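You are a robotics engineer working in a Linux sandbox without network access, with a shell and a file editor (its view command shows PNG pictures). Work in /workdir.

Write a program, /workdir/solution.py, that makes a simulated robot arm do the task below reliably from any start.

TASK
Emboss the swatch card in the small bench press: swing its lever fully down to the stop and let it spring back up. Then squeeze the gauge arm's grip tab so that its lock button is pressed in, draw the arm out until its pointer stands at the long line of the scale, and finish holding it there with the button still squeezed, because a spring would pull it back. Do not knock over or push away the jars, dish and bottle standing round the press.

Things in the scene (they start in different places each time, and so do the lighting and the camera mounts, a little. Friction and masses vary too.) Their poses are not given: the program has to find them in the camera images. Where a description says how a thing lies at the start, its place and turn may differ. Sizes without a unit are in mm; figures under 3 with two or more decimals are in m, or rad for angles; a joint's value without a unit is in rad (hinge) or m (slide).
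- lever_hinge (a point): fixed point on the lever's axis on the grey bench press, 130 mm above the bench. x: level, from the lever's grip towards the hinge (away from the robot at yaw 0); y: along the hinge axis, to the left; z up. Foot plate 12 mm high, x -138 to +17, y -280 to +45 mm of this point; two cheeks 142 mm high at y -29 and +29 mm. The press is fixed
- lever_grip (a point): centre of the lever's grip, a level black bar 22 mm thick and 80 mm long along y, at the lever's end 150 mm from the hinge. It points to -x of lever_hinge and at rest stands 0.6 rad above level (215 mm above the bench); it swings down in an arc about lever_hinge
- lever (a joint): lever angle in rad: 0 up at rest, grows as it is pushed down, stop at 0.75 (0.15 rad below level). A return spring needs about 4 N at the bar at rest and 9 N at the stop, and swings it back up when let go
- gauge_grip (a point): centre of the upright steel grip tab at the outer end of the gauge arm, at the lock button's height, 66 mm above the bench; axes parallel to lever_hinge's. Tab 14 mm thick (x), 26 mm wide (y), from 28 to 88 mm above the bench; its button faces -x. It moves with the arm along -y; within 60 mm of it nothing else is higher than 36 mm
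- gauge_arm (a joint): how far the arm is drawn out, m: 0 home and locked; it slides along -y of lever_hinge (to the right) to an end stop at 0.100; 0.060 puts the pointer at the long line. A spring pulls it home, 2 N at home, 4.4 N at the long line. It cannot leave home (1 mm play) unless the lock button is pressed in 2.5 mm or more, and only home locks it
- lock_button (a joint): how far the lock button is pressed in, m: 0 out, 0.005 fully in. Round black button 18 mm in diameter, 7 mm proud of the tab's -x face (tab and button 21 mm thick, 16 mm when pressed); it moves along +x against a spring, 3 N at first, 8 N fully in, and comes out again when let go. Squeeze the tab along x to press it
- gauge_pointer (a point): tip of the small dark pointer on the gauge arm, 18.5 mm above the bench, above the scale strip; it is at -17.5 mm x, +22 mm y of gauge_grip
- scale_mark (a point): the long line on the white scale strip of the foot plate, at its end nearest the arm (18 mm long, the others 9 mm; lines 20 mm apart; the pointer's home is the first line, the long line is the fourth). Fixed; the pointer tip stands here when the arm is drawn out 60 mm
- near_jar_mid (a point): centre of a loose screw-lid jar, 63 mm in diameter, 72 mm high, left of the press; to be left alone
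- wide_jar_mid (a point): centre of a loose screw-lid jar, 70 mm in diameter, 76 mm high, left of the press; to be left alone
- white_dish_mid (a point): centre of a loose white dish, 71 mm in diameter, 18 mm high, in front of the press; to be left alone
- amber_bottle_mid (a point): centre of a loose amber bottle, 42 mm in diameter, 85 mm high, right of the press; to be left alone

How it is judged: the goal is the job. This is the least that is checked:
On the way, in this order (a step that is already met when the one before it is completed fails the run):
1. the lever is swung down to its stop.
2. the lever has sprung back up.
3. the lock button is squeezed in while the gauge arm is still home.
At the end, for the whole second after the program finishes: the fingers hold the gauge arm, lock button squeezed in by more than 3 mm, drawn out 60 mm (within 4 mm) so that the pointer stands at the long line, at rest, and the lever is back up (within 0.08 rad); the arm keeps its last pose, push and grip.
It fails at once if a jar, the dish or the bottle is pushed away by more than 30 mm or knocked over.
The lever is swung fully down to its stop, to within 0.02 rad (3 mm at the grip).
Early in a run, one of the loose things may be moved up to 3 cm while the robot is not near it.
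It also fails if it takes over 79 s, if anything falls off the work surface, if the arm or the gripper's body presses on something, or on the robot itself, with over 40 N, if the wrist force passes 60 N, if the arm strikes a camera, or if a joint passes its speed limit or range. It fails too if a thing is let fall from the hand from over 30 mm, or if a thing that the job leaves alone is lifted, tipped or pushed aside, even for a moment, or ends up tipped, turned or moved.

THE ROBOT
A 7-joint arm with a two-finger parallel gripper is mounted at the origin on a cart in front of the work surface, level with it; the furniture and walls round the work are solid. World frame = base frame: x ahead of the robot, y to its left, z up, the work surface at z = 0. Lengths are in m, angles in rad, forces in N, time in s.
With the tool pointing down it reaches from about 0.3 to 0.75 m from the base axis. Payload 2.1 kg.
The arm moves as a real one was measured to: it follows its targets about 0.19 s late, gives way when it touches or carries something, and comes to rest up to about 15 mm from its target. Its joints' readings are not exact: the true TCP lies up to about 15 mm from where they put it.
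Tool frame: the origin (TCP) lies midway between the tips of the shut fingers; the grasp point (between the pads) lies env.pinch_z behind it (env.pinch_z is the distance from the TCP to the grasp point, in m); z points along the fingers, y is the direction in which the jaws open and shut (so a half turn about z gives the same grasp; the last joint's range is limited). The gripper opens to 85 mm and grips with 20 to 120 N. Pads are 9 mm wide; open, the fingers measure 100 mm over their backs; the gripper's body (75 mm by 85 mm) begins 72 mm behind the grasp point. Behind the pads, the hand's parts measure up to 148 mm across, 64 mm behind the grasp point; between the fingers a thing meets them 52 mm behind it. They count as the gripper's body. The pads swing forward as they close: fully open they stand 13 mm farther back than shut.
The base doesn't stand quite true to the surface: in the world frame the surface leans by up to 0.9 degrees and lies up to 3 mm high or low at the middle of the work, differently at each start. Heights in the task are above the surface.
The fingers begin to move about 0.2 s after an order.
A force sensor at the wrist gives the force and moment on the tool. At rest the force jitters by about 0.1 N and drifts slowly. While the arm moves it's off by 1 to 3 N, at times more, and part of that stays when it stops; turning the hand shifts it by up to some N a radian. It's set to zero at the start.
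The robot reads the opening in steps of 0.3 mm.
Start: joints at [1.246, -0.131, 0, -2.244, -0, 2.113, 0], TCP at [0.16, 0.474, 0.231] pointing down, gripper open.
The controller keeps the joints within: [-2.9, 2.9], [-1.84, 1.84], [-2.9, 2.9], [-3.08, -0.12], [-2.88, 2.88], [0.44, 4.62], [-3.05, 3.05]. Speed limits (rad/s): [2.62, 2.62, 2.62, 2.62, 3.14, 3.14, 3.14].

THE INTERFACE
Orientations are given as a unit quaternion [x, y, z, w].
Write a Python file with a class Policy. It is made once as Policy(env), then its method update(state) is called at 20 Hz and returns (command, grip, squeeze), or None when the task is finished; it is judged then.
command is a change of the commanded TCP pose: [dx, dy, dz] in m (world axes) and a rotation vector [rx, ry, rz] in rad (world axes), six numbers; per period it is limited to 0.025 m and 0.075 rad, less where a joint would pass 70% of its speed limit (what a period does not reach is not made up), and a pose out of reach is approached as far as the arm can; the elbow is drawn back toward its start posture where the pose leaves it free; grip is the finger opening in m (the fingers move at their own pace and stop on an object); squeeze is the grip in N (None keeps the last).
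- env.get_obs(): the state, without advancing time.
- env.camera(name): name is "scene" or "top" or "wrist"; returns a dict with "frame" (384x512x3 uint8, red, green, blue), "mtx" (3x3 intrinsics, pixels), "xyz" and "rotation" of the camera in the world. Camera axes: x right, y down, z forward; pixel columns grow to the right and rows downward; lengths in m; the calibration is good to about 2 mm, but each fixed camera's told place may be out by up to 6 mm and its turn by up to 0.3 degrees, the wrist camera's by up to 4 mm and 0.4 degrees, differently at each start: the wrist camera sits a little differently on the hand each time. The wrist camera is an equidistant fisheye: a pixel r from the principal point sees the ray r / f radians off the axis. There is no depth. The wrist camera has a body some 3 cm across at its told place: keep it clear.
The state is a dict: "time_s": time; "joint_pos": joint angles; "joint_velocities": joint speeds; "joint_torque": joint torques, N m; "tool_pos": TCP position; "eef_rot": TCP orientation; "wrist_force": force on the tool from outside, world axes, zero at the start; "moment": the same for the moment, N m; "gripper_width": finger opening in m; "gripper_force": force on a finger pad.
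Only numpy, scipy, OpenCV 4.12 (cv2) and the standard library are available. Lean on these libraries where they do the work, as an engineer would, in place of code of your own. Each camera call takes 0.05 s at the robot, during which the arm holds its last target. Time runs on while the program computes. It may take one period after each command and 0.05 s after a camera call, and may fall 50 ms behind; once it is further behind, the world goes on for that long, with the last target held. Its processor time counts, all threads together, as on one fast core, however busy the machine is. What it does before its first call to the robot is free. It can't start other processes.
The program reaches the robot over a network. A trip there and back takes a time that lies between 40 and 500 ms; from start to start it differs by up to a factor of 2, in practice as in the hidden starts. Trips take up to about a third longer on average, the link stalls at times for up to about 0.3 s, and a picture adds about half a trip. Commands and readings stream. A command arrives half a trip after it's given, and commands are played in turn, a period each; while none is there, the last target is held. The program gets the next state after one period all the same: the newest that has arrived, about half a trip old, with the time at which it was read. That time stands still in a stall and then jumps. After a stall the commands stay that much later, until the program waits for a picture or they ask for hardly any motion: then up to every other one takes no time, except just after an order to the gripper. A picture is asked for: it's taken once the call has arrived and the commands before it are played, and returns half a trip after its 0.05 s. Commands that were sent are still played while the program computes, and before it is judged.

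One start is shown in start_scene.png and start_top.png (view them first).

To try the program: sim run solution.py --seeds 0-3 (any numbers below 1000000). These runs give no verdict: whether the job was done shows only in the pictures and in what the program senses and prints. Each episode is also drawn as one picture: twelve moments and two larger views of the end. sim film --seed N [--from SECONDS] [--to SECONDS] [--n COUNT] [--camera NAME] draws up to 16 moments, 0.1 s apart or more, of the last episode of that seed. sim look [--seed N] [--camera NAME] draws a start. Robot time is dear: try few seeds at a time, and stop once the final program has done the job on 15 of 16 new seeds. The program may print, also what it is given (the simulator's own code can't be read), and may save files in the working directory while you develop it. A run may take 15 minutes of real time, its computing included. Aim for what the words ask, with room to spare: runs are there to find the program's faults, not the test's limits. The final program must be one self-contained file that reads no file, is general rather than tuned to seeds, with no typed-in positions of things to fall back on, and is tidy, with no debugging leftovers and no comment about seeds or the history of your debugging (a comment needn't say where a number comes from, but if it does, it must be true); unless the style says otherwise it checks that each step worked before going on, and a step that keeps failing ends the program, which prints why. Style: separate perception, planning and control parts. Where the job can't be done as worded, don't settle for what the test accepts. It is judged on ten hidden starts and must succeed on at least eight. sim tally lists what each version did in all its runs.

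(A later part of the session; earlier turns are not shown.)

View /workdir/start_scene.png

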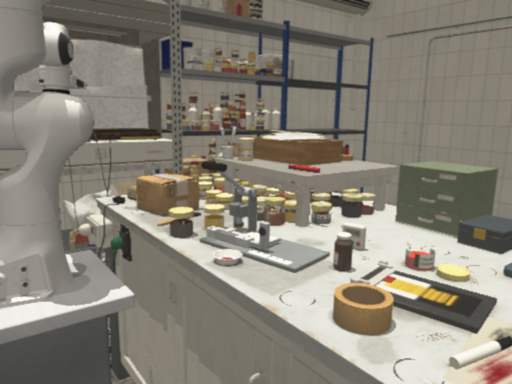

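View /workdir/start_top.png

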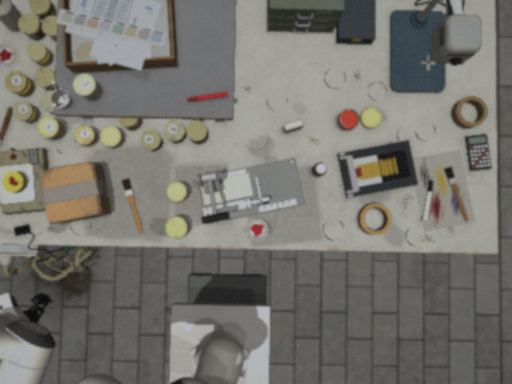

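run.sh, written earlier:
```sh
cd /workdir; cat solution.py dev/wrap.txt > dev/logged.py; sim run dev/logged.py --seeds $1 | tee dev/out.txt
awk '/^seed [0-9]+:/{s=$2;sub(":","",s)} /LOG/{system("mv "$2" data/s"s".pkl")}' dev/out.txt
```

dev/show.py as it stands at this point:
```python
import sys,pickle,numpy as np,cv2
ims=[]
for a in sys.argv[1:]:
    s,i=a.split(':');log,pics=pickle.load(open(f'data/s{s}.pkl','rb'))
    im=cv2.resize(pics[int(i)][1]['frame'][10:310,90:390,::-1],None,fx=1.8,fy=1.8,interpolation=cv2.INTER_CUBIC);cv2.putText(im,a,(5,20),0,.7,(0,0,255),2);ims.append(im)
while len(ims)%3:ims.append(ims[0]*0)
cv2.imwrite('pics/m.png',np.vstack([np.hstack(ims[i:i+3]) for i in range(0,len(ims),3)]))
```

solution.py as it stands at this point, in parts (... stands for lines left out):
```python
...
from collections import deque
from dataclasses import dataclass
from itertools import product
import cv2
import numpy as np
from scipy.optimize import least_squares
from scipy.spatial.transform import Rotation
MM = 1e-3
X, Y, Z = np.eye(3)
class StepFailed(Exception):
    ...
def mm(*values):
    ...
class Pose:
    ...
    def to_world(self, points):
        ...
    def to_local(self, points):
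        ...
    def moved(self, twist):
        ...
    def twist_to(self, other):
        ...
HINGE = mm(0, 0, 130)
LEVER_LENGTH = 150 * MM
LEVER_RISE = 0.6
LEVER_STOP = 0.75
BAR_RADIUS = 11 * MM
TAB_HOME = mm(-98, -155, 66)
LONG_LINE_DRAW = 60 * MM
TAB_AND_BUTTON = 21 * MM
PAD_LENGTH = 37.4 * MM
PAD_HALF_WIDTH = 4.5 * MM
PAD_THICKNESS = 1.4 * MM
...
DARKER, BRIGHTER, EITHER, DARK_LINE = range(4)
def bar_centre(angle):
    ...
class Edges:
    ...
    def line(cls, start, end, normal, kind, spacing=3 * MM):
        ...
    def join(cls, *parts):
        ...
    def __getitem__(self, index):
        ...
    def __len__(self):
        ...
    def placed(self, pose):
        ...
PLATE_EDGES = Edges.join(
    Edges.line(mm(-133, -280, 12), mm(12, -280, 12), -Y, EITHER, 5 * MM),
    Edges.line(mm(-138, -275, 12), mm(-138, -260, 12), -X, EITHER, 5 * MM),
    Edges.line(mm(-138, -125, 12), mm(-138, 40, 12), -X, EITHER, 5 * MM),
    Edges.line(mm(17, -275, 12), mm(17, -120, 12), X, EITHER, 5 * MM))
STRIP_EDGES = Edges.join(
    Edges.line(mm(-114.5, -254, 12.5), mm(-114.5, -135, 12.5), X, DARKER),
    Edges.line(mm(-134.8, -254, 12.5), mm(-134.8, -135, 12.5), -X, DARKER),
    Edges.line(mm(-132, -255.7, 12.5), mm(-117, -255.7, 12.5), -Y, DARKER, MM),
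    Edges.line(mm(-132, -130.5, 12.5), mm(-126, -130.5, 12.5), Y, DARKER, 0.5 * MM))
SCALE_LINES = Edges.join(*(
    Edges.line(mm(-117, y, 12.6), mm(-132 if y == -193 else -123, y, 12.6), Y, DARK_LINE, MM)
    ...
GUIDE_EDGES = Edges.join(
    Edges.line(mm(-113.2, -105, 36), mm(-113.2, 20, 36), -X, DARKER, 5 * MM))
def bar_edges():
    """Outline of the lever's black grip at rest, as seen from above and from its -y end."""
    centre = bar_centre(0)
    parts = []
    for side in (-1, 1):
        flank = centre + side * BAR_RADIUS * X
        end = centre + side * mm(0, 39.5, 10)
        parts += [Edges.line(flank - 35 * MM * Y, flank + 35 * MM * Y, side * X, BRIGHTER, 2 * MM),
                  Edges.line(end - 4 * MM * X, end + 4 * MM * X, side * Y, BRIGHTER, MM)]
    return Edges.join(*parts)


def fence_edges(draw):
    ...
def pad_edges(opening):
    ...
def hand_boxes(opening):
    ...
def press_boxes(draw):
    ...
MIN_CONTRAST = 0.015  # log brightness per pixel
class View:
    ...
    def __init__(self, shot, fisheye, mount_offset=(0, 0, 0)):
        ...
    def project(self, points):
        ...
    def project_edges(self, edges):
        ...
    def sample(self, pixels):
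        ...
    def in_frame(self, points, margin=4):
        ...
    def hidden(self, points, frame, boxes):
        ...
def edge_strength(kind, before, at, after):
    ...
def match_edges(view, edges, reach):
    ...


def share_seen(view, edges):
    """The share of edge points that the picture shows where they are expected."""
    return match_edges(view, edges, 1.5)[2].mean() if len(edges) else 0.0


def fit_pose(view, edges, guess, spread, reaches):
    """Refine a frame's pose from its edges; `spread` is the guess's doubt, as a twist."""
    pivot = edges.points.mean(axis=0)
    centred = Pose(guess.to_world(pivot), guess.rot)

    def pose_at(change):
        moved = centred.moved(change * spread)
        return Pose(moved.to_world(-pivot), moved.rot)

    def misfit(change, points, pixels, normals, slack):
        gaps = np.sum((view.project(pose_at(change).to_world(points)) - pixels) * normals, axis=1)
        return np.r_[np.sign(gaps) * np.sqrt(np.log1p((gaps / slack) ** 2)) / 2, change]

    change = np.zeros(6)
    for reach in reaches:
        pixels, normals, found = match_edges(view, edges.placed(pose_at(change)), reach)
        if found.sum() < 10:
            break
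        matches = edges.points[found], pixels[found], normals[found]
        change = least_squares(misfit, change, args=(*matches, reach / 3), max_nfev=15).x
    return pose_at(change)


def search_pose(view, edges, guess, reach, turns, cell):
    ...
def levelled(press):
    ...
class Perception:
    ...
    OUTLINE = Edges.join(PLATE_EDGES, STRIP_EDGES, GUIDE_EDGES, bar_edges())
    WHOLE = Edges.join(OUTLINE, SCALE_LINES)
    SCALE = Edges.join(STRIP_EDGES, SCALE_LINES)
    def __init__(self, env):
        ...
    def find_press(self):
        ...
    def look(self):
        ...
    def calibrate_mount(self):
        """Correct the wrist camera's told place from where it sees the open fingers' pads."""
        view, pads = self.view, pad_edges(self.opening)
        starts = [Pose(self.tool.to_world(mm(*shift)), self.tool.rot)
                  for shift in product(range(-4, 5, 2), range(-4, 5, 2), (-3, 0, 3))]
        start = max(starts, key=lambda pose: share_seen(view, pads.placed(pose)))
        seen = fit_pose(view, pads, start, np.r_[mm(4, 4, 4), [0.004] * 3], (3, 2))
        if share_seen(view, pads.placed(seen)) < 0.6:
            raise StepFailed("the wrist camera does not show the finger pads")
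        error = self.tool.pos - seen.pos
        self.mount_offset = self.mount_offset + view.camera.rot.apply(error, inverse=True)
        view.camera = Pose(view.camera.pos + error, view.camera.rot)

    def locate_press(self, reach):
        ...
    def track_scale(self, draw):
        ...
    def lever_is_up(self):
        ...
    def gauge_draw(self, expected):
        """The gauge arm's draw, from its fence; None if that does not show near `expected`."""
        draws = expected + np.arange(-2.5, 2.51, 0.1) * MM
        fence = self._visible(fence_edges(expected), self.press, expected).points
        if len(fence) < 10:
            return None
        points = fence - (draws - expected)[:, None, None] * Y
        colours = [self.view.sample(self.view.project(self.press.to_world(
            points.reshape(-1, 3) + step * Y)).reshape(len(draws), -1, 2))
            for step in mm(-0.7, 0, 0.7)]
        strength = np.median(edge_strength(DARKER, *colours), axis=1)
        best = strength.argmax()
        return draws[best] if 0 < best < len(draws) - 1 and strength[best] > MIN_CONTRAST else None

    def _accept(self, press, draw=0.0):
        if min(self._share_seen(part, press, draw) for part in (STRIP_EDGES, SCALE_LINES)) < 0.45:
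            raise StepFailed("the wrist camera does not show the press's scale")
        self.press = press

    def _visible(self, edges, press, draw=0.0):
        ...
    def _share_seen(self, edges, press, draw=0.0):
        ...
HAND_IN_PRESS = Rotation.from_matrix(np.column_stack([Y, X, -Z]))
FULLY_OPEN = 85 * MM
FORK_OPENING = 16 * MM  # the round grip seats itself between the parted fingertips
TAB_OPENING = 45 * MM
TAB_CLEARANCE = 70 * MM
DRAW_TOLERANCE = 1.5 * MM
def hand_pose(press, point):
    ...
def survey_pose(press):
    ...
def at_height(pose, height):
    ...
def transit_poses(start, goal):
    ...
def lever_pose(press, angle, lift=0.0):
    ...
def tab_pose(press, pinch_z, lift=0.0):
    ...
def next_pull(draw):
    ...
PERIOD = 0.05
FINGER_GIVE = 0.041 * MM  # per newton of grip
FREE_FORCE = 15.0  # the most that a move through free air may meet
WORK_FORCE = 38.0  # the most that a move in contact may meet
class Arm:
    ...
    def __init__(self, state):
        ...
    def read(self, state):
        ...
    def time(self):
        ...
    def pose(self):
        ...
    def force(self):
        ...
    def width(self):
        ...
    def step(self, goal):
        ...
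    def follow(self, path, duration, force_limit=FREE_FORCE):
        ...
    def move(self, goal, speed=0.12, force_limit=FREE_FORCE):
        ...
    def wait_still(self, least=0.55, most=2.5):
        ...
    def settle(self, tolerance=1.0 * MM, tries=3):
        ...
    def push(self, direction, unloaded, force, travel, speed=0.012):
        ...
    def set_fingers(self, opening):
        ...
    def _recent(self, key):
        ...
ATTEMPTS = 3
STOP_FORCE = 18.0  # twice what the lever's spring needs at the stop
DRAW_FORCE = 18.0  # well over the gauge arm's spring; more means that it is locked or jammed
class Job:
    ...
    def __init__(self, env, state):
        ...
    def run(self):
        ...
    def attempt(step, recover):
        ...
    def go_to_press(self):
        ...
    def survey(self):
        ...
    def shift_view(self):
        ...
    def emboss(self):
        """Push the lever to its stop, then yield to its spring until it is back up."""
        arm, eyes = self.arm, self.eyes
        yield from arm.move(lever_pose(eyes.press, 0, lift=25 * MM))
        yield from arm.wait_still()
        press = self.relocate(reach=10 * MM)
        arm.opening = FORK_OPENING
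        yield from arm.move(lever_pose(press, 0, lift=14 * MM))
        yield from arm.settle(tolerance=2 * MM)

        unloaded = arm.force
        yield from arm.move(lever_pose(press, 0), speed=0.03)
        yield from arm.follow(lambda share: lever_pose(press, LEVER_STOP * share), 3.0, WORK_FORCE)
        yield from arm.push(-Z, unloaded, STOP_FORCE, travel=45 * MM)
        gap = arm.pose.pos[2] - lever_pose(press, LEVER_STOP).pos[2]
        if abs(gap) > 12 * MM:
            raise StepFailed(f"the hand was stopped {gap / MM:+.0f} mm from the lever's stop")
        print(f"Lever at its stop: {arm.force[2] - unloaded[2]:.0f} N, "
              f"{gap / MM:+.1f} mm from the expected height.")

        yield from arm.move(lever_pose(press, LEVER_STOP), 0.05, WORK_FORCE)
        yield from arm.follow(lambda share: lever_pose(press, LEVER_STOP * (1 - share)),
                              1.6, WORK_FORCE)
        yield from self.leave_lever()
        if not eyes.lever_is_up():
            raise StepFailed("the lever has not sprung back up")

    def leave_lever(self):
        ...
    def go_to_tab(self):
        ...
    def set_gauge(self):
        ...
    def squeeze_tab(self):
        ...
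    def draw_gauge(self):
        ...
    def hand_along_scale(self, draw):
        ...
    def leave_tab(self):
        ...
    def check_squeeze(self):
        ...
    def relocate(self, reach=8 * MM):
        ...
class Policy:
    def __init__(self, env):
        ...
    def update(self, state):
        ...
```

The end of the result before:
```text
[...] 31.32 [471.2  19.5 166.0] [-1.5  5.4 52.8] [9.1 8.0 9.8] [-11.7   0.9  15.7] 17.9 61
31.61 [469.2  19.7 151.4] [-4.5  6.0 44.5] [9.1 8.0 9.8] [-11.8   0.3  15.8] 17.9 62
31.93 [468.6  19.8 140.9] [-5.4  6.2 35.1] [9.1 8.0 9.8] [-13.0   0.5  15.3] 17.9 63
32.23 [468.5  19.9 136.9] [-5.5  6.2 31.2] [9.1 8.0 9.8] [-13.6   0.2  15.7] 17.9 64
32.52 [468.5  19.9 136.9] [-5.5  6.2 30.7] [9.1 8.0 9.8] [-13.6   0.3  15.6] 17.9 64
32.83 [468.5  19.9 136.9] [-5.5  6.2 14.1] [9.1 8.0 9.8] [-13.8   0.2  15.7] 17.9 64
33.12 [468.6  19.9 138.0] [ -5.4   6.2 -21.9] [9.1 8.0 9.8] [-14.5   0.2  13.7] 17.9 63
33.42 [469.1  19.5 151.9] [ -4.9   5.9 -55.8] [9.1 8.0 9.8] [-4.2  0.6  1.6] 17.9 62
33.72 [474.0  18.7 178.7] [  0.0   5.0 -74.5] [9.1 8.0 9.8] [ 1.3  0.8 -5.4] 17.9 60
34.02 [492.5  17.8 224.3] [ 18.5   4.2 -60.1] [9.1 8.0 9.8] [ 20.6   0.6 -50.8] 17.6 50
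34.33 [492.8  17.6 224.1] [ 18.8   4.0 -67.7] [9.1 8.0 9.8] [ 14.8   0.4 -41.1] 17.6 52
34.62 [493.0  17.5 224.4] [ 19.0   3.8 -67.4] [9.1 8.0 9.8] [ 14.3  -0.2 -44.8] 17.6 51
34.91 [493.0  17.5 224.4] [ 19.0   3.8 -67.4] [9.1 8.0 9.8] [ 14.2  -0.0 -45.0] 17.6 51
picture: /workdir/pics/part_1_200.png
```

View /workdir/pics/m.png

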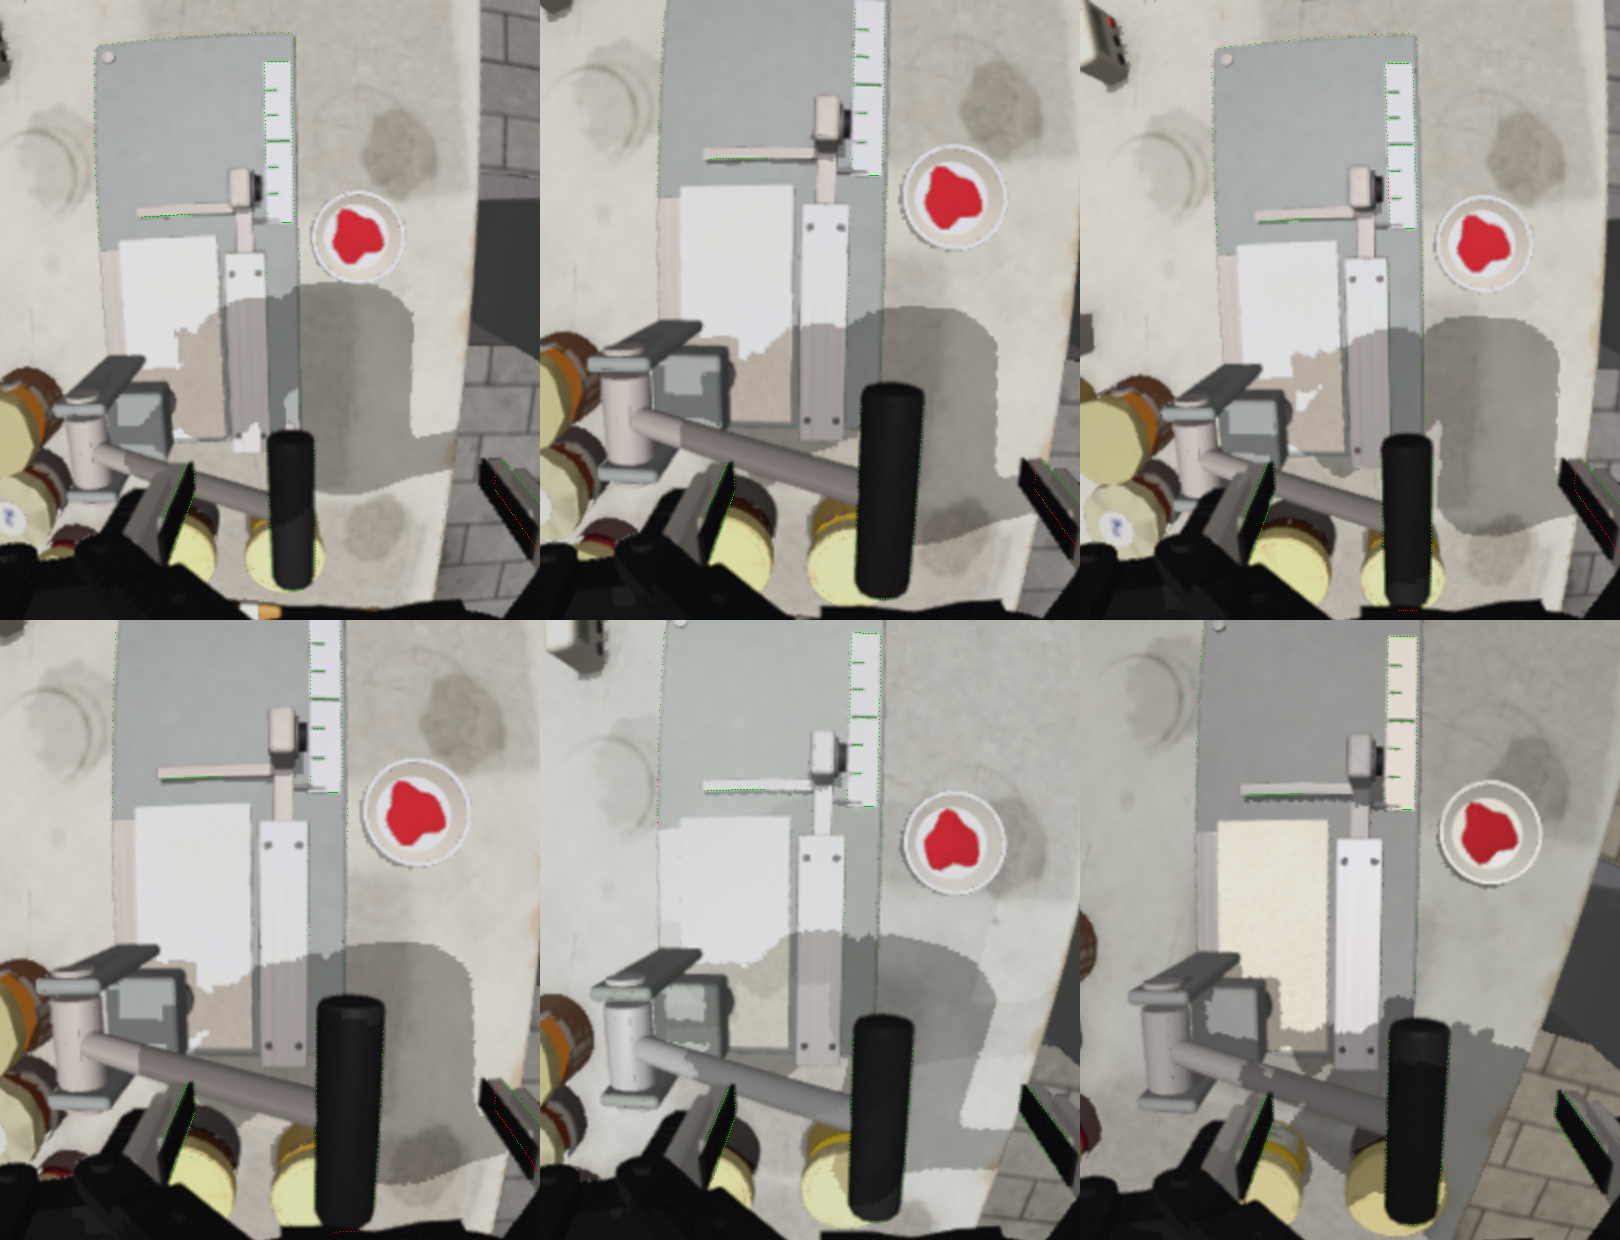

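```bash
cd /workdir; python3 - <<'E'
s=open('solution.py').read()
def rep(a,b):
    global s
    assert a in s,a
    s=s.replace(a,b)
def span(a,b,t):
    global s
    i=s.index(a);j=s.index(b,i);s=s[:i]+t+s[j:]
span("        starts = [Pose(self.tool","        self.mount_offset = self.mount_offset +",'''        shifts = self.tool.rot.apply(mm(*product(range(-6, 7), repeat=3)))
        start = Pose(self.tool.pos + best_shift(view, pads.placed(self.tool), shifts),
                     self.tool.rot)
        seen = fit_pose(view, pads, start, np.r_[mm(2, 2, 2), [0.004] * 3], (2, 1.5))
        if share_seen(view, pads.placed(seen)) < 0.8:
            raise StepFailed("the wrist camera does not show the finger pads")
        error = self.tool.pos - seen.pos
''')
rep('''def fit_pose(''','''def shifted_strength(view, edges, shifts):
    """Strength of edges of one kind under each of some small shifts: shifts by points."""
    _, normals = view.project_edges(edges)
    points = (edges.points + shifts[:, None]).reshape(-1, 3)
    pixels = view.project(points).reshape(len(shifts), -1, 2)
    return edge_strength(edges.kinds[0],
                         *(view.sample(pixels + step * normals) for step in (-1, 0, 1)))


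def fit_pose(''')
rep('''        start = Pose(self.tool.pos + best_shift(view, pads.placed(self.tool), shifts),
                     self.tool.rot)
''','''        strength = shifted_strength(view, pads.placed(self.tool), shifts).mean(axis=1)
        start = Pose(self.tool.pos + shifts[strength.argmax()], self.tool.rot)
''')
span("        draws = expected +","    def _accept",'''        fence = self._visible(fence_edges(expected), self.press, expected)
        if len(fence) < 10:
            return None
        extras = np.linspace(-2.5, 2.5, 51) * MM
        shifts = np.outer(extras, self.press.rot.apply(-Y))
        strength = np.median(shifted_strength(self.view, fence.placed(self.press), shifts), axis=1)
        best = strength.argmax()
        is_peak = 0 < best < len(extras) - 1 and strength[best] > MIN_CONTRAST
        return expected + extras[best] if is_peak else None

''')
rep('''lift=25 * MM))
        yield from arm.wait_still()
        press = self.relocate(reach=10 * MM)
        arm.opening = FORK_OPENING
        yield from arm.move(lever_pose(press, 0, lift=14 * MM))
''','''lift=35 * MM))
        yield from arm.wait_still()
        press = self.relocate(reach=10 * MM)
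        yield from arm.set_fingers(FORK_OPENING)
        yield from arm.move(lever_pose(press, 0, lift=18 * MM))
''')
open('solution.py','w').write(s)
E
cat > dev/gap.py <<'E'
import sys,pickle,numpy as np,types
np.set_printoptions(suppress=True,precision=1,linewidth=170)
src=open('solution.py').read()
class Env:
    def camera(s,n): return s.c
    def get_obs(s): return s.st
D={s:pickle.load(open(f'data/s{s}.pkl','rb')) for s in (2,3,4,5,106,111,114,121,200,201,202,203)}
for r,y in ((11,39.5),(10.7,39.5),(10.7,39),(10.5,38.5)):
    m=types.ModuleType('m');sys.modules['m']=m
    exec(src.replace("side * BAR_RADIUS * X",f"side*{r}*MM*X").replace("39.5, 10",f"{y}, 10"),m.__dict__);out=[]
    for s,(log,pics) in D.items():
        e=Env();P=m.Perception(e)
        z=next(l[0]['tool_pos'][2] for l in log if l[0]['wrist_force'][2]>18);o=[]
        for i in range(3):
            _,e.c,e.st=pics[i]
            if i==0:P.find_press();continue
            P.look()
            if i==1:P.calibrate_mount();sh=m.share_seen(P.view,m.pad_edges(P.opening).placed(P.tool))
            P.locate_press(.045 if i==1 else .01);o+=[(z-m.lever_pose(P.press,.75).pos[2])*1e3,P.press.rot.as_rotvec()[0]*1e3]
        out.append(o+([*P.mount_offset*1e3,sh*100] if r==11 else []))
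    print(r,y);print(np.array(out).T)
E
python3 dev/gap.py
```

```text
11 39.5
[[  2.4   5.1   2.9   5.    2.6   5.2   3.4   5.8   3.6   4.3   6.    1.5]
 [-15.8 -30.2 -34.9 -23.9 -24.5 -44.9 -47.1 -31.2 -34.5 -29.4 -37.  -38.1]
 [  5.8   2.4   0.4   2.4   2.9   7.2   0.6   5.    5.8   5.5   5.7   3.5]
 [-32.2 -20.6 -31.  -17.5 -32.8 -52.2 -46.1 -36.1 -48.8 -38.7 -41.6 -59.6]
 [ -0.4   0.1   0.1  -0.7  -0.2  -0.6   0.3  -2.1   1.3   1.1   2.   -0.2]
 [ -3.   -0.4   1.8   2.8   0.2  -1.5  -0.8   1.7   1.2  -0.4  -2.8   0.1]
 [ -1.6   1.1  -3.9  -1.1   0.3   1.3  -3.1   1.8  -1.7  -1.8  -2.3  -4.9]
 [100.  100.  100.  100.   98.7  96.1 100.   99.4  98.1  98.1 100.  100. ]]
10.7 39.5
[[ -0.5   2.8  -0.2   2.4  -2.4   1.1   1.4   3.9   2.    0.7   3.8  -2. ]
 [ -4.  -20.8 -22.7 -13.5  -4.6 -27.5 -39.7 -23.1 -27.6 -14.9 -28.2 -24.4]
 [ -0.5   1.2  -0.6   0.5  -2.1   0.9   0.8   3.4   1.9   1.    1.7  -0.8]
 [ -9.8 -15.5 -26.3  -8.1 -16.3 -35.2 -45.6 -27.  -30.3 -19.9 -24.1 -40.9]]
10.7 39
[[ -0.5   2.7  -0.    2.2  -2.4   4.5   1.2   3.6   2.1   0.7   3.6  -1.4]
 [ -5.9 -22.2 -25.6 -14.6  -7.   -3.4 -40.4 -23.6 -29.7 -16.6 -29.5 -25.9]
 [ -0.5   1.3  -0.5   0.5  -3.    5.8   0.8   3.4   1.9   1.    1.7  -0.7]
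 [ -9.2 -16.7 -26.3  -8.2 -19.5 -20.9 -45.8 -26.9 -30.6 -21.5 -26.1 -41. ]]
10.5 38.5
[[ -2.3   0.7  -2.2   0.5  -6.8   1.7  -0.4   1.7   0.3  -1.8   1.5  -4.3]
 [ -0.9 -15.6 -18.8  -9.8   4.9   6.9 -36.1 -17.4 -24.4  -8.9 -23.4 -16.6]
 [ -1.2  -0.1  -1.8  -1.   -6.5   3.7  -0.    1.3  -0.9  -1.8  -0.9  -3.9]
 [ -5.5 -11.7 -21.1  -0.5  -4.6 -10.3 -42.5 -16.6 -17.1 -11.9 -17.2 -28.1]]
```

```bash
cd /workdir; python3 - <<'E'
s=open('solution.py').read()
s=s.replace('''    centre = bar_centre(0)
    parts''','''    centre = bar_centre(0)
    half_width = BAR_RADIUS - 0.3 * MM  # in log brightness a dark thing looks a little thin
    parts''').replace("side * BAR_RADIUS * X","side * half_width * X")
open('solution.py','w').write(s)
E
md5sum solution.py; bash dev/run.sh 200,300-303 | grep -v 'LOG\|printed'
```

```text
7fba91fd6171eb124b45e5dbc77d549f  solution.py
seed 200: ran (45.98 s, 1.17 s of it while the program computed)
  peaks (forces smoothed over 0.04 s; joint_speed as a share of its limit): {'wrist_N': 24.75, 'joint_speed': 0.24}
    Lever at its stop: 23 N, +1.9 mm from the expected height.
    Holding the gauge arm at 59.7 mm, pads 16.4 mm apart.
    finished at 42.5
seed 300: ran (47.08 s, 1.23 s of it while the program computed)
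  peaks (forces smoothed over 0.04 s; joint_speed as a share of its limit): {'wrist_N': 23.38, 'joint_speed': 0.2}
    Lever at its stop: 22 N, -1.3 mm from the expected height.
    Holding the gauge arm at 59.7 mm, pads 15.8 mm apart.
    finished at 43.3
seed 301: ran (49.32 s, 1.24 s of it while the program computed)
  peaks (forces smoothed over 0.04 s; joint_speed as a share of its limit): {'wrist_N': 25.14, 'joint_speed': 0.27}
    Lever at its stop: 23 N, -2.0 mm from the expected height.
    Holding the gauge arm at 59.8 mm, pads 15.8 mm apart.
    finished at 45.4
seed 302: ran (48.04 s, 1.28 s of it while the program computed)
  peaks (forces smoothed over 0.04 s; joint_speed as a share of its limit): {'wrist_N': 23.35, 'joint_speed': 0.28}
    Lever at its stop: 22 N, -0.4 mm from the expected height.
    Holding the gauge arm at 59.8 mm, pads 16.0 mm apart.
    finished at 44.3
seed 303: ran (45.71 s, 1.18 s of it while the program computed)
  peaks (forces smoothed over 0.04 s; joint_speed as a share of its limit): {'wrist_N': 24.21, 'joint_speed': 0.29}
    Lever at its stop: 23 N, +3.6 mm from the expected height.
    Holding the gauge arm at 59.9 mm, pads 16.2 mm apart.
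    finished at 42.2
seed 200 drawn, picture: /workdir/pics/film_23_200.png
seed 300 drawn, picture: /workdir/pics/film_23_300.png
seed 301 drawn, picture: /workdir/pics/film_23_301.png
seed 302 drawn, picture: /workdir/pics/film_23_302.png
seed 303 drawn, picture: /workdir/pics/film_23_303.png
5 run
```

View /workdir/pics/film_23_301.png

```bash
cd /workdir; python3 dev/rep.py 200 300 301 302 303 | grep -v '^  [1345] '
```

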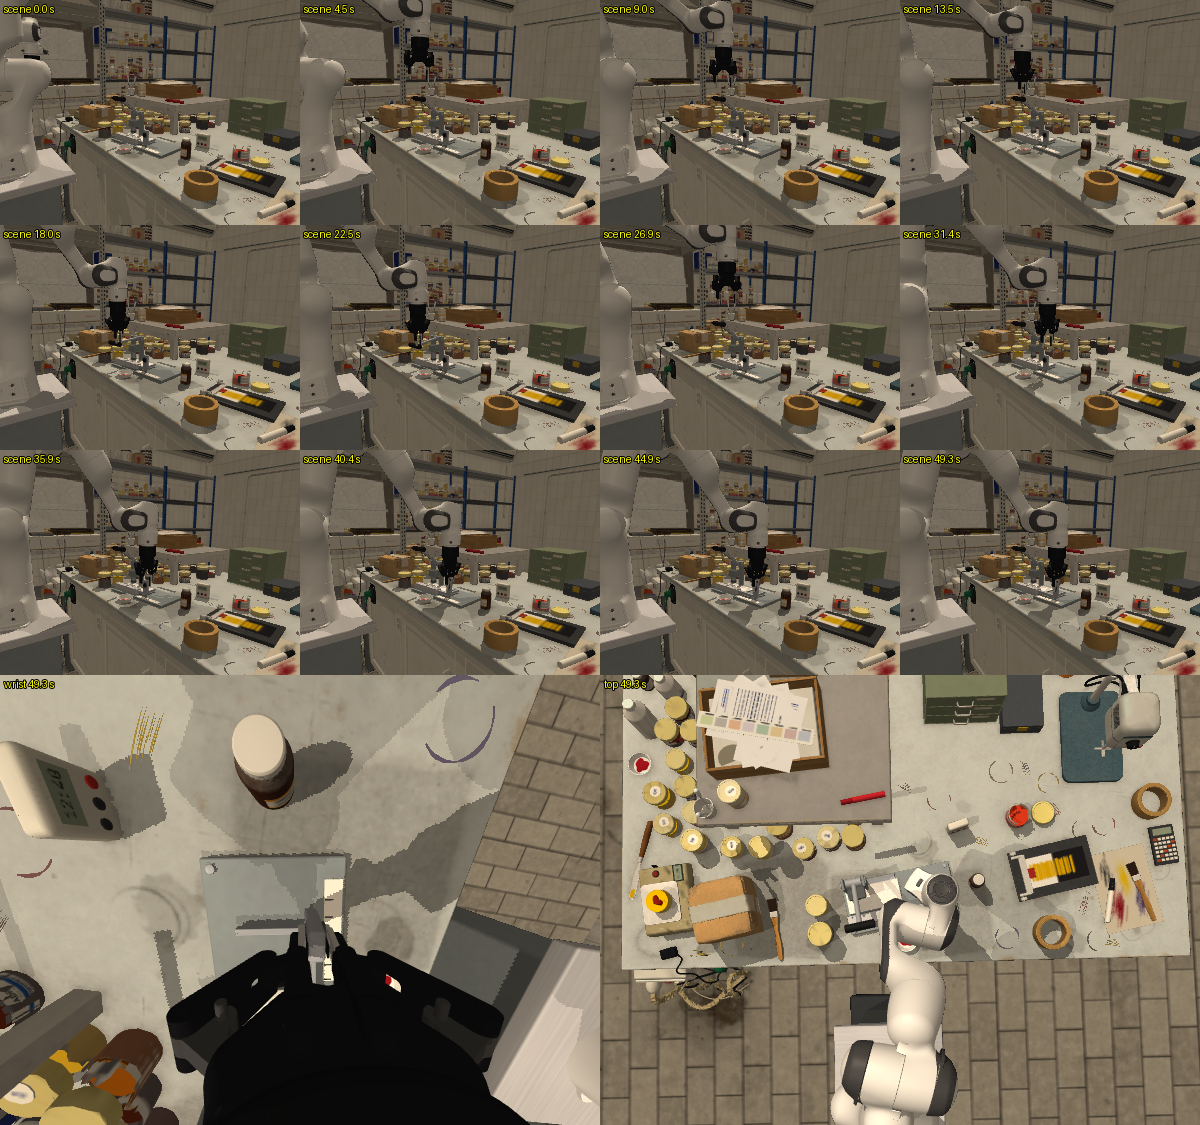

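```text
seed 200 [513.354 -94.503  66.863] [0.    0.    0.037]
 mount [ 1.288  1.134 -1.543] 1.0
  2 [ 531.3 -100.3   74.9] [-0.029 -0.042  0.057] [-118.6  -26.6  258.1] [1. 1. 1. 1. 1.] 
  6 [524.8 -94.   71.7] [-0.026 -0.015  0.065] [-100.3 -155.2   50.2] [1. 1. 1. 0. 0.] 0.30
  7 [523.1 -95.   71.6] [-0.026 -0.015  0.065] [-100.1 -201.5   49.4] [1. 1. 1. 0. 0.] 47.00
  8 [522.6 -95.2  71.5] [-0.026 -0.015  0.065] [-100.1 -214.    49.2] [0.98 1.   1.   0.   0.  ] 59.77
  9 [522.6 -95.2  71.4] [-0.026 -0.015  0.065] [-100.1 -214.    49.2] [0.98 1.   1.   0.   0.  ] 59.77
  10 [522.5 -95.   71.3] [-0.026 -0.015  0.065] [-100.  -214.2   49.4] [1. 1. 1. 0. 0.] 59.87
seed 300 [ 463.581 -196.479   66.235] [-0.    -0.    -0.347]
 mount [-1.77  -1.313 -0.501] 1.0
  2 [ 473.5 -210.5   73.3] [-0.014 -0.023 -0.348] [-118.7  -25.7  257.7] [1. 1. 1. 1. 1.] 
  6 [ 471.7 -203.2   69.8] [-0.012  0.005 -0.339] [-100.6 -154.8   50. ] [1. 1. 1. 1. 0.] nan
  7 [ 470.1 -203.5   69.7] [-0.012  0.005 -0.339] [-100.5 -202.3   49.4] [1. 1. 1. 0. 0.] 47.91
  8 [ 469.7 -203.6   69.6] [-0.012  0.005 -0.339] [-100.5 -213.8   49.4] [1. 1. 1. 0. 0.] 59.54
  9 [ 469.7 -203.7   69.7] [-0.012  0.005 -0.339] [-100.5 -213.8   49.3] [1. 1. 1. 0. 0.] 59.61
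  10 [ 469.7 -203.6   69.7] [-0.012  0.005 -0.339] [-100.5 -213.8   49.3] [1. 1. 1. 0. 0.] 59.68
seed 301 [491.541 -99.842  66.244] [0.    0.    0.181]
 mount [ 1.128 -1.038 -2.417] 1.0
  2 [ 509.4 -101.7   73.4] [-0.015 -0.019  0.193] [-120.2  -26.4  257.1] [1.   1.   0.89 1.   0.96] 
  6 [504.4 -94.6  68.4] [-0.027  0.021  0.209] [-101.  -155.1   49.7] [1.   1.   0.86 1.   0.  ] -0.50
  7 [503.  -95.7  68.4] [-0.027  0.021  0.209] [-100.9 -203.    48.7] [1.   1.   0.55 0.   0.  ] 48.26
  8 [502.6 -95.9  68. ] [-0.027  0.021  0.209] [-100.9 -214.3   48.8] [1.   1.   0.69 0.   0.  ] 59.73
  9 [502.5 -95.9  67.9] [-0.027  0.021  0.209] [-100.8 -214.6   49. ] [1.   1.   0.76 0.   0.  ] 59.87
  10 [502.4 -95.9  67.7] [-0.027  0.021  0.209] [-100.8 -214.7   49.2] [1.   1.   0.76 0.   0.  ] 59.95
seed 302 [511.397 -45.393  65.531] [0.   0.   0.27]
 mount [ 0.03  -3.529 -1.636] 1.0
  2 [515.6 -55.1  73.9] [-0.017 -0.032  0.258] [-119.2  -27.1  257.8] [0.98 1.   0.97 1.   1.  ] 
  6 [510.8 -48.4  69.6] [-0.026 -0.006  0.268] [-100.3 -154.7   50.3] [1. 1. 1. 1. 0.] 0.40
  7 [509.6 -49.3  69.2] [-0.026 -0.006  0.268] [-100.1 -201.9   49.7] [0.98 1.   0.98 0.   0.  ] 47.64
  8 [509.4 -49.7  69.3] [-0.026 -0.006  0.268] [-100.2 -213.6   49.4] [1.   1.   0.96 0.   0.  ] 59.52
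  9 [509.4 -49.9  69.2] [-0.026 -0.006  0.268] [-100.1 -213.7   49.5] [1.   1.   0.95 0.   0.  ] 59.71
  10 [509.3 -49.9  69.1] [-0.026 -0.006  0.268] [-100.1 -213.7   49.6] [1.   1.   0.96 0.   0.  ] 59.59
seed 303 [529.71  -60.596  66.471] [0.    0.    0.352]
 mount [-1.684  1.243  0.435] 1.0
  2 [534.6 -70.8  71.5] [-0.042 -0.023  0.371] [-119.1  -30.1  259.8] [1. 1. 1. 1. 1.] 
  6 [529.5 -63.6  68.2] [-0.039  0.005  0.383] [-100.1 -154.9   49.9] [1. 1. 1. 1. 0.] 0.90
  7 [528.4 -65.   67.7] [-0.039  0.005  0.383] [-100.1 -203.8   49. ] [1. 1. 1. 0. 0.] 50.01
  8 [528.1 -65.2  67.5] [-0.039  0.005  0.383] [-100.1 -213.6   49. ] [1. 1. 1. 0. 0.] 59.84
  9 [528.  -65.2  67.3] [-0.039  0.005  0.383] [-100.1 -213.7   49.1] [1. 1. 1. 0. 0.] 59.88
  10 [528.  -65.2  67.1] [-0.039  0.005  0.383] [-100.  -213.8   49.3] [1.   1.   0.98 0.   0.  ] 60.03
```

```bash
cd /workdir; md5sum solution.py; bash dev/run.sh 304-309 | grep -v 'LOG\|printed\|drawn'
```

```text
7fba91fd6171eb124b45e5dbc77d549f  solution.py
seed 304: ran (46.51 s, 1.18 s of it while the program computed)
  peaks (forces smoothed over 0.04 s; joint_speed as a share of its limit): {'wrist_N': 22.79, 'joint_speed': 0.28}
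    Lever at its stop: 21 N, -0.4 mm from the expected height.
    Holding the gauge arm at 59.4 mm, pads 15.8 mm apart.
    finished at 43.1
seed 305: ran (50.83 s, 1.21 s of it while the program computed)
  peaks (forces smoothed over 0.04 s; joint_speed as a share of its limit): {'wrist_N': 23.95, 'joint_speed': 0.24}
    Lever at its stop: 23 N, -0.9 mm from the expected height.
    Holding the gauge arm at 59.6 mm, pads 16.0 mm apart.
    finished at 46.9
seed 306: ran (46.35 s, 1.25 s of it while the program computed)
  peaks (forces smoothed over 0.04 s; joint_speed as a share of its limit): {'wrist_N': 24.47, 'joint_speed': 0.26}
    Lever at its stop: 23 N, +2.6 mm from the expected height.
    Holding the gauge arm at 59.8 mm, pads 15.9 mm apart.
    finished at 42.9
seed 307: ran (45.67 s, 1.24 s of it while the program computed)
  peaks (forces smoothed over 0.04 s; joint_speed as a share of its limit): {'wrist_N': 24.46, 'joint_speed': 0.27}
    Lever at its stop: 23 N, +1.6 mm from the expected height.
    Holding the gauge arm at 59.7 mm, pads 16.2 mm apart.
    finished at 42.0
seed 308: ran (45.94 s, 1.22 s of it while the program computed)
  peaks (forces smoothed over 0.04 s; joint_speed as a share of its limit): {'wrist_N': 23.22, 'joint_speed': 0.21}
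    Lever at its stop: 22 N, +0.1 mm from the expected height.
    Holding the gauge arm at 59.9 mm, pads 16.3 mm apart.
    finished at 42.4
seed 309: ran (47.13 s, 1.2 s of it while the program computed)
  peaks (forces smoothed over 0.04 s; joint_speed as a share of its limit): {'wrist_N': 23.86, 'joint_speed': 0.28}
    Lever at its stop: 22 N, -2.7 mm from the expected height.
    Holding the gauge arm at 60.3 mm, pads 16.0 mm apart.
    finished at 43.6
6 run
```

```bash
cd /workdir; sim run solution.py --seeds 310-315 | tee dev/out.txt | grep -v 'printed\|drawn'; python3 - <<'E'
import pickle,numpy as np,cv2,glob
for s in range(300,310):
    log,pics=pickle.load(open(f'data/s{s}.pkl','rb'));print(s,(np.linalg.norm(np.ptp([l[0]['tool_pos'] for l in log[-26:]],axis=0))*1e3).round(2),round(pics[-1][2]['time_s']-pics[-2][2]['time_s'],2))
ims=[]
for s in range(300,316):
    im=cv2.imread(sorted(glob.glob(f'pics/film_*_{s}.png'))[-1]);ims.append(np.hstack([im[760:1000,185:385],im[760:1000,790:1010]]))
cv2.imwrite('pics/m.png',np.vstack([np.hstack(ims[i:i+4]) for i in range(0,16,4)]))
E
sim tally; md5sum solution.py; grep -n 'print(\|open(\|seed' solution.py
```

View /workdir/pics/m.png

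```text
seed 310: ran (43.49 s, 1.19 s of it while the program computed)
  peaks (forces smoothed over 0.04 s; joint_speed as a share of its limit): {'wrist_N': 22.84, 'joint_speed': 0.24}
    Lever at its stop: 21 N, +2.3 mm from the expected height.
    Holding the gauge arm at 60.1 mm, pads 15.9 mm apart.
seed 311: ran (47.54 s, 1.18 s of it while the program computed)
  peaks (forces smoothed over 0.04 s; joint_speed as a share of its limit): {'wrist_N': 23.71, 'joint_speed': 0.21}
    Lever at its stop: 22 N, +1.8 mm from the expected height.
    Holding the gauge arm at 59.8 mm, pads 15.8 mm apart.
seed 312: ran (47.57 s, 1.18 s of it while the program computed)
  peaks (forces smoothed over 0.04 s; joint_speed as a share of its limit): {'wrist_N': 23.03, 'joint_speed': 0.2}
    Lever at its stop: 22 N, -2.1 mm from the expected height.
    Holding the gauge arm at 60.2 mm, pads 15.9 mm apart.
seed 313: ran (44.63 s, 1.13 s of it while the program computed)
  peaks (forces smoothed over 0.04 s; joint_speed as a share of its limit): {'wrist_N': 24.33, 'joint_speed': 0.26}
    Lever at its stop: 22 N, +2.1 mm from the expected height.
    Holding the gauge arm at 59.6 mm, pads 15.9 mm apart.
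seed 314: ran (44.53 s, 1.11 s of it while the program computed)
  peaks (forces smoothed over 0.04 s; joint_speed as a share of its limit): {'wrist_N': 24.61, 'joint_speed': 0.21}
    Lever at its stop: 23 N, -0.5 mm from the expected height.
    Holding the gauge arm at 59.5 mm, pads 15.9 mm apart.
seed 315: ran (43.68 s, 1.09 s of it while the program computed)
  peaks (forces smoothed over 0.04 s; joint_speed as a share of its limit): {'wrist_N': 22.82, 'joint_speed': 0.28}
    Lever at its stop: 22 N, -1.5 mm from the expected height.
    Holding the gauge arm at 59.5 mm, pads 16.2 mm apart.
6 run
300 0.05 0.34
301 0.23 0.38
302 0.08 0.33
303 0.15 0.26
304 0.14 0.22
305 0.11 0.4
306 0.06 0.26
307 0.05 0.31
308 0.05 0.28
309 0.08 0.28
version 1, dev/probe0.py: 1 runs, on seeds 1; peak wrist force 0 N, highest fall 0 mm, largest shift of a thing to be left alone 0 mm
version 2, dev/probe1.py: 1 runs, on seeds 1; peak wrist force 1 N, highest fall 0 mm, largest shift of a thing to be left alone 0 mm
version 3, dev/logged.py: 1 runs, on seeds 1; peak wrist force 26 N, highest fall 0 mm, largest shift of a thing to be left alone 0 mm
version 4, dev/logged.py: 3 runs, on seeds 1-3; peak wrist force 24 N, highest fall 0 mm, largest shift of a thing to be left alone 0 mm
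version 5, dev/exp.py: 1 runs, on seeds 3; peak wrist force 10 N, highest fall 0 mm, largest shift of a thing to be left alone 0 mm
version 6, dev/logged.py: 3 runs, on seeds 3-5; peak wrist force 24 N, highest fall 0 mm, largest shift of a thing to be left alone 0 mm
version 7, dev/logged.py: 4 runs, on seeds 106,111,114,121; peak wrist force 26 N, highest fall 0 mm, largest shift of a thing to be left alone 0 mm
version 8, dev/logged.py: 4 runs, on seeds 200-203; peak wrist force 46 N, highest fall 0 mm, largest shift of a thing to be left alone 0 mm
version 9, dev/logged.py: 11 runs, on seeds 200,300-309; peak wrist force 25 N, highest fall 0 mm, largest shift of a thing to be left alone 0 mm
version 10, solution.py as it stands: 6 runs, on seeds 310-315; peak wrist force 25 N, highest fall 0 mm, largest shift of a thing to be left alone 0 mm
7fba91fd6171eb124b45e5dbc77d549f  solution.py
600:                print(f"{step.__name__} failed: {failure}.")
640:        print(f"Lever at its stop: {arm.force[2] - unloaded[2]:.0f} N, "
700:                print(f"Holding the gauge arm at {draw / MM:.1f} mm, "
748:            print(f"Giving up: {failure}.")
```

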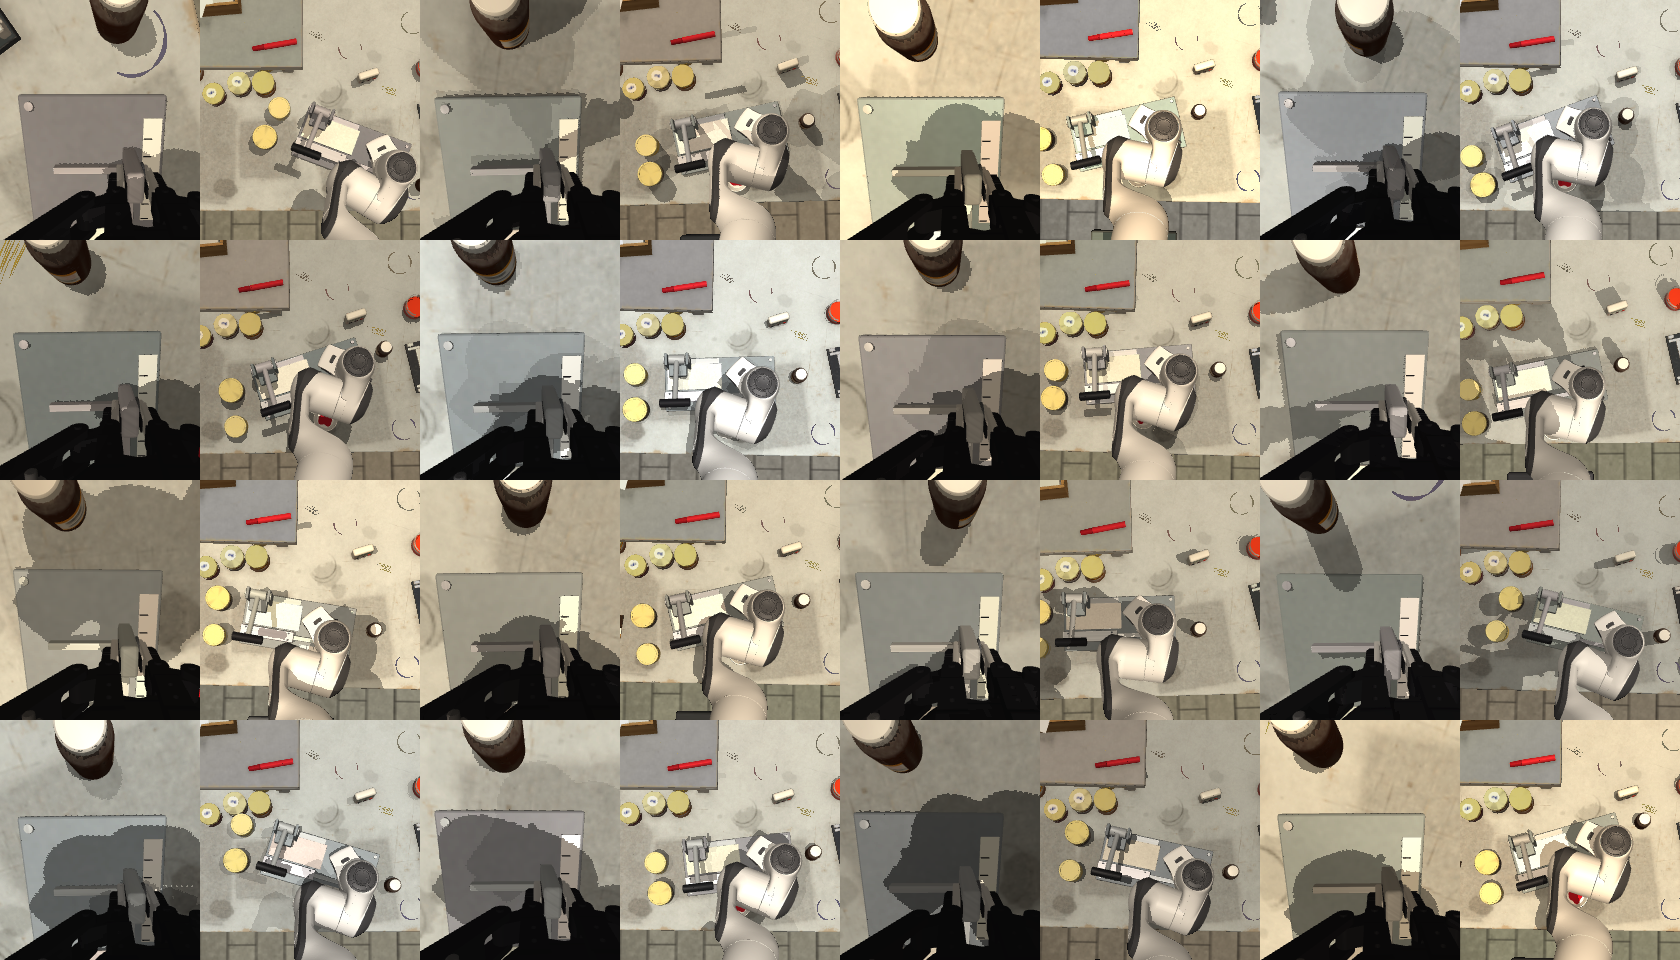

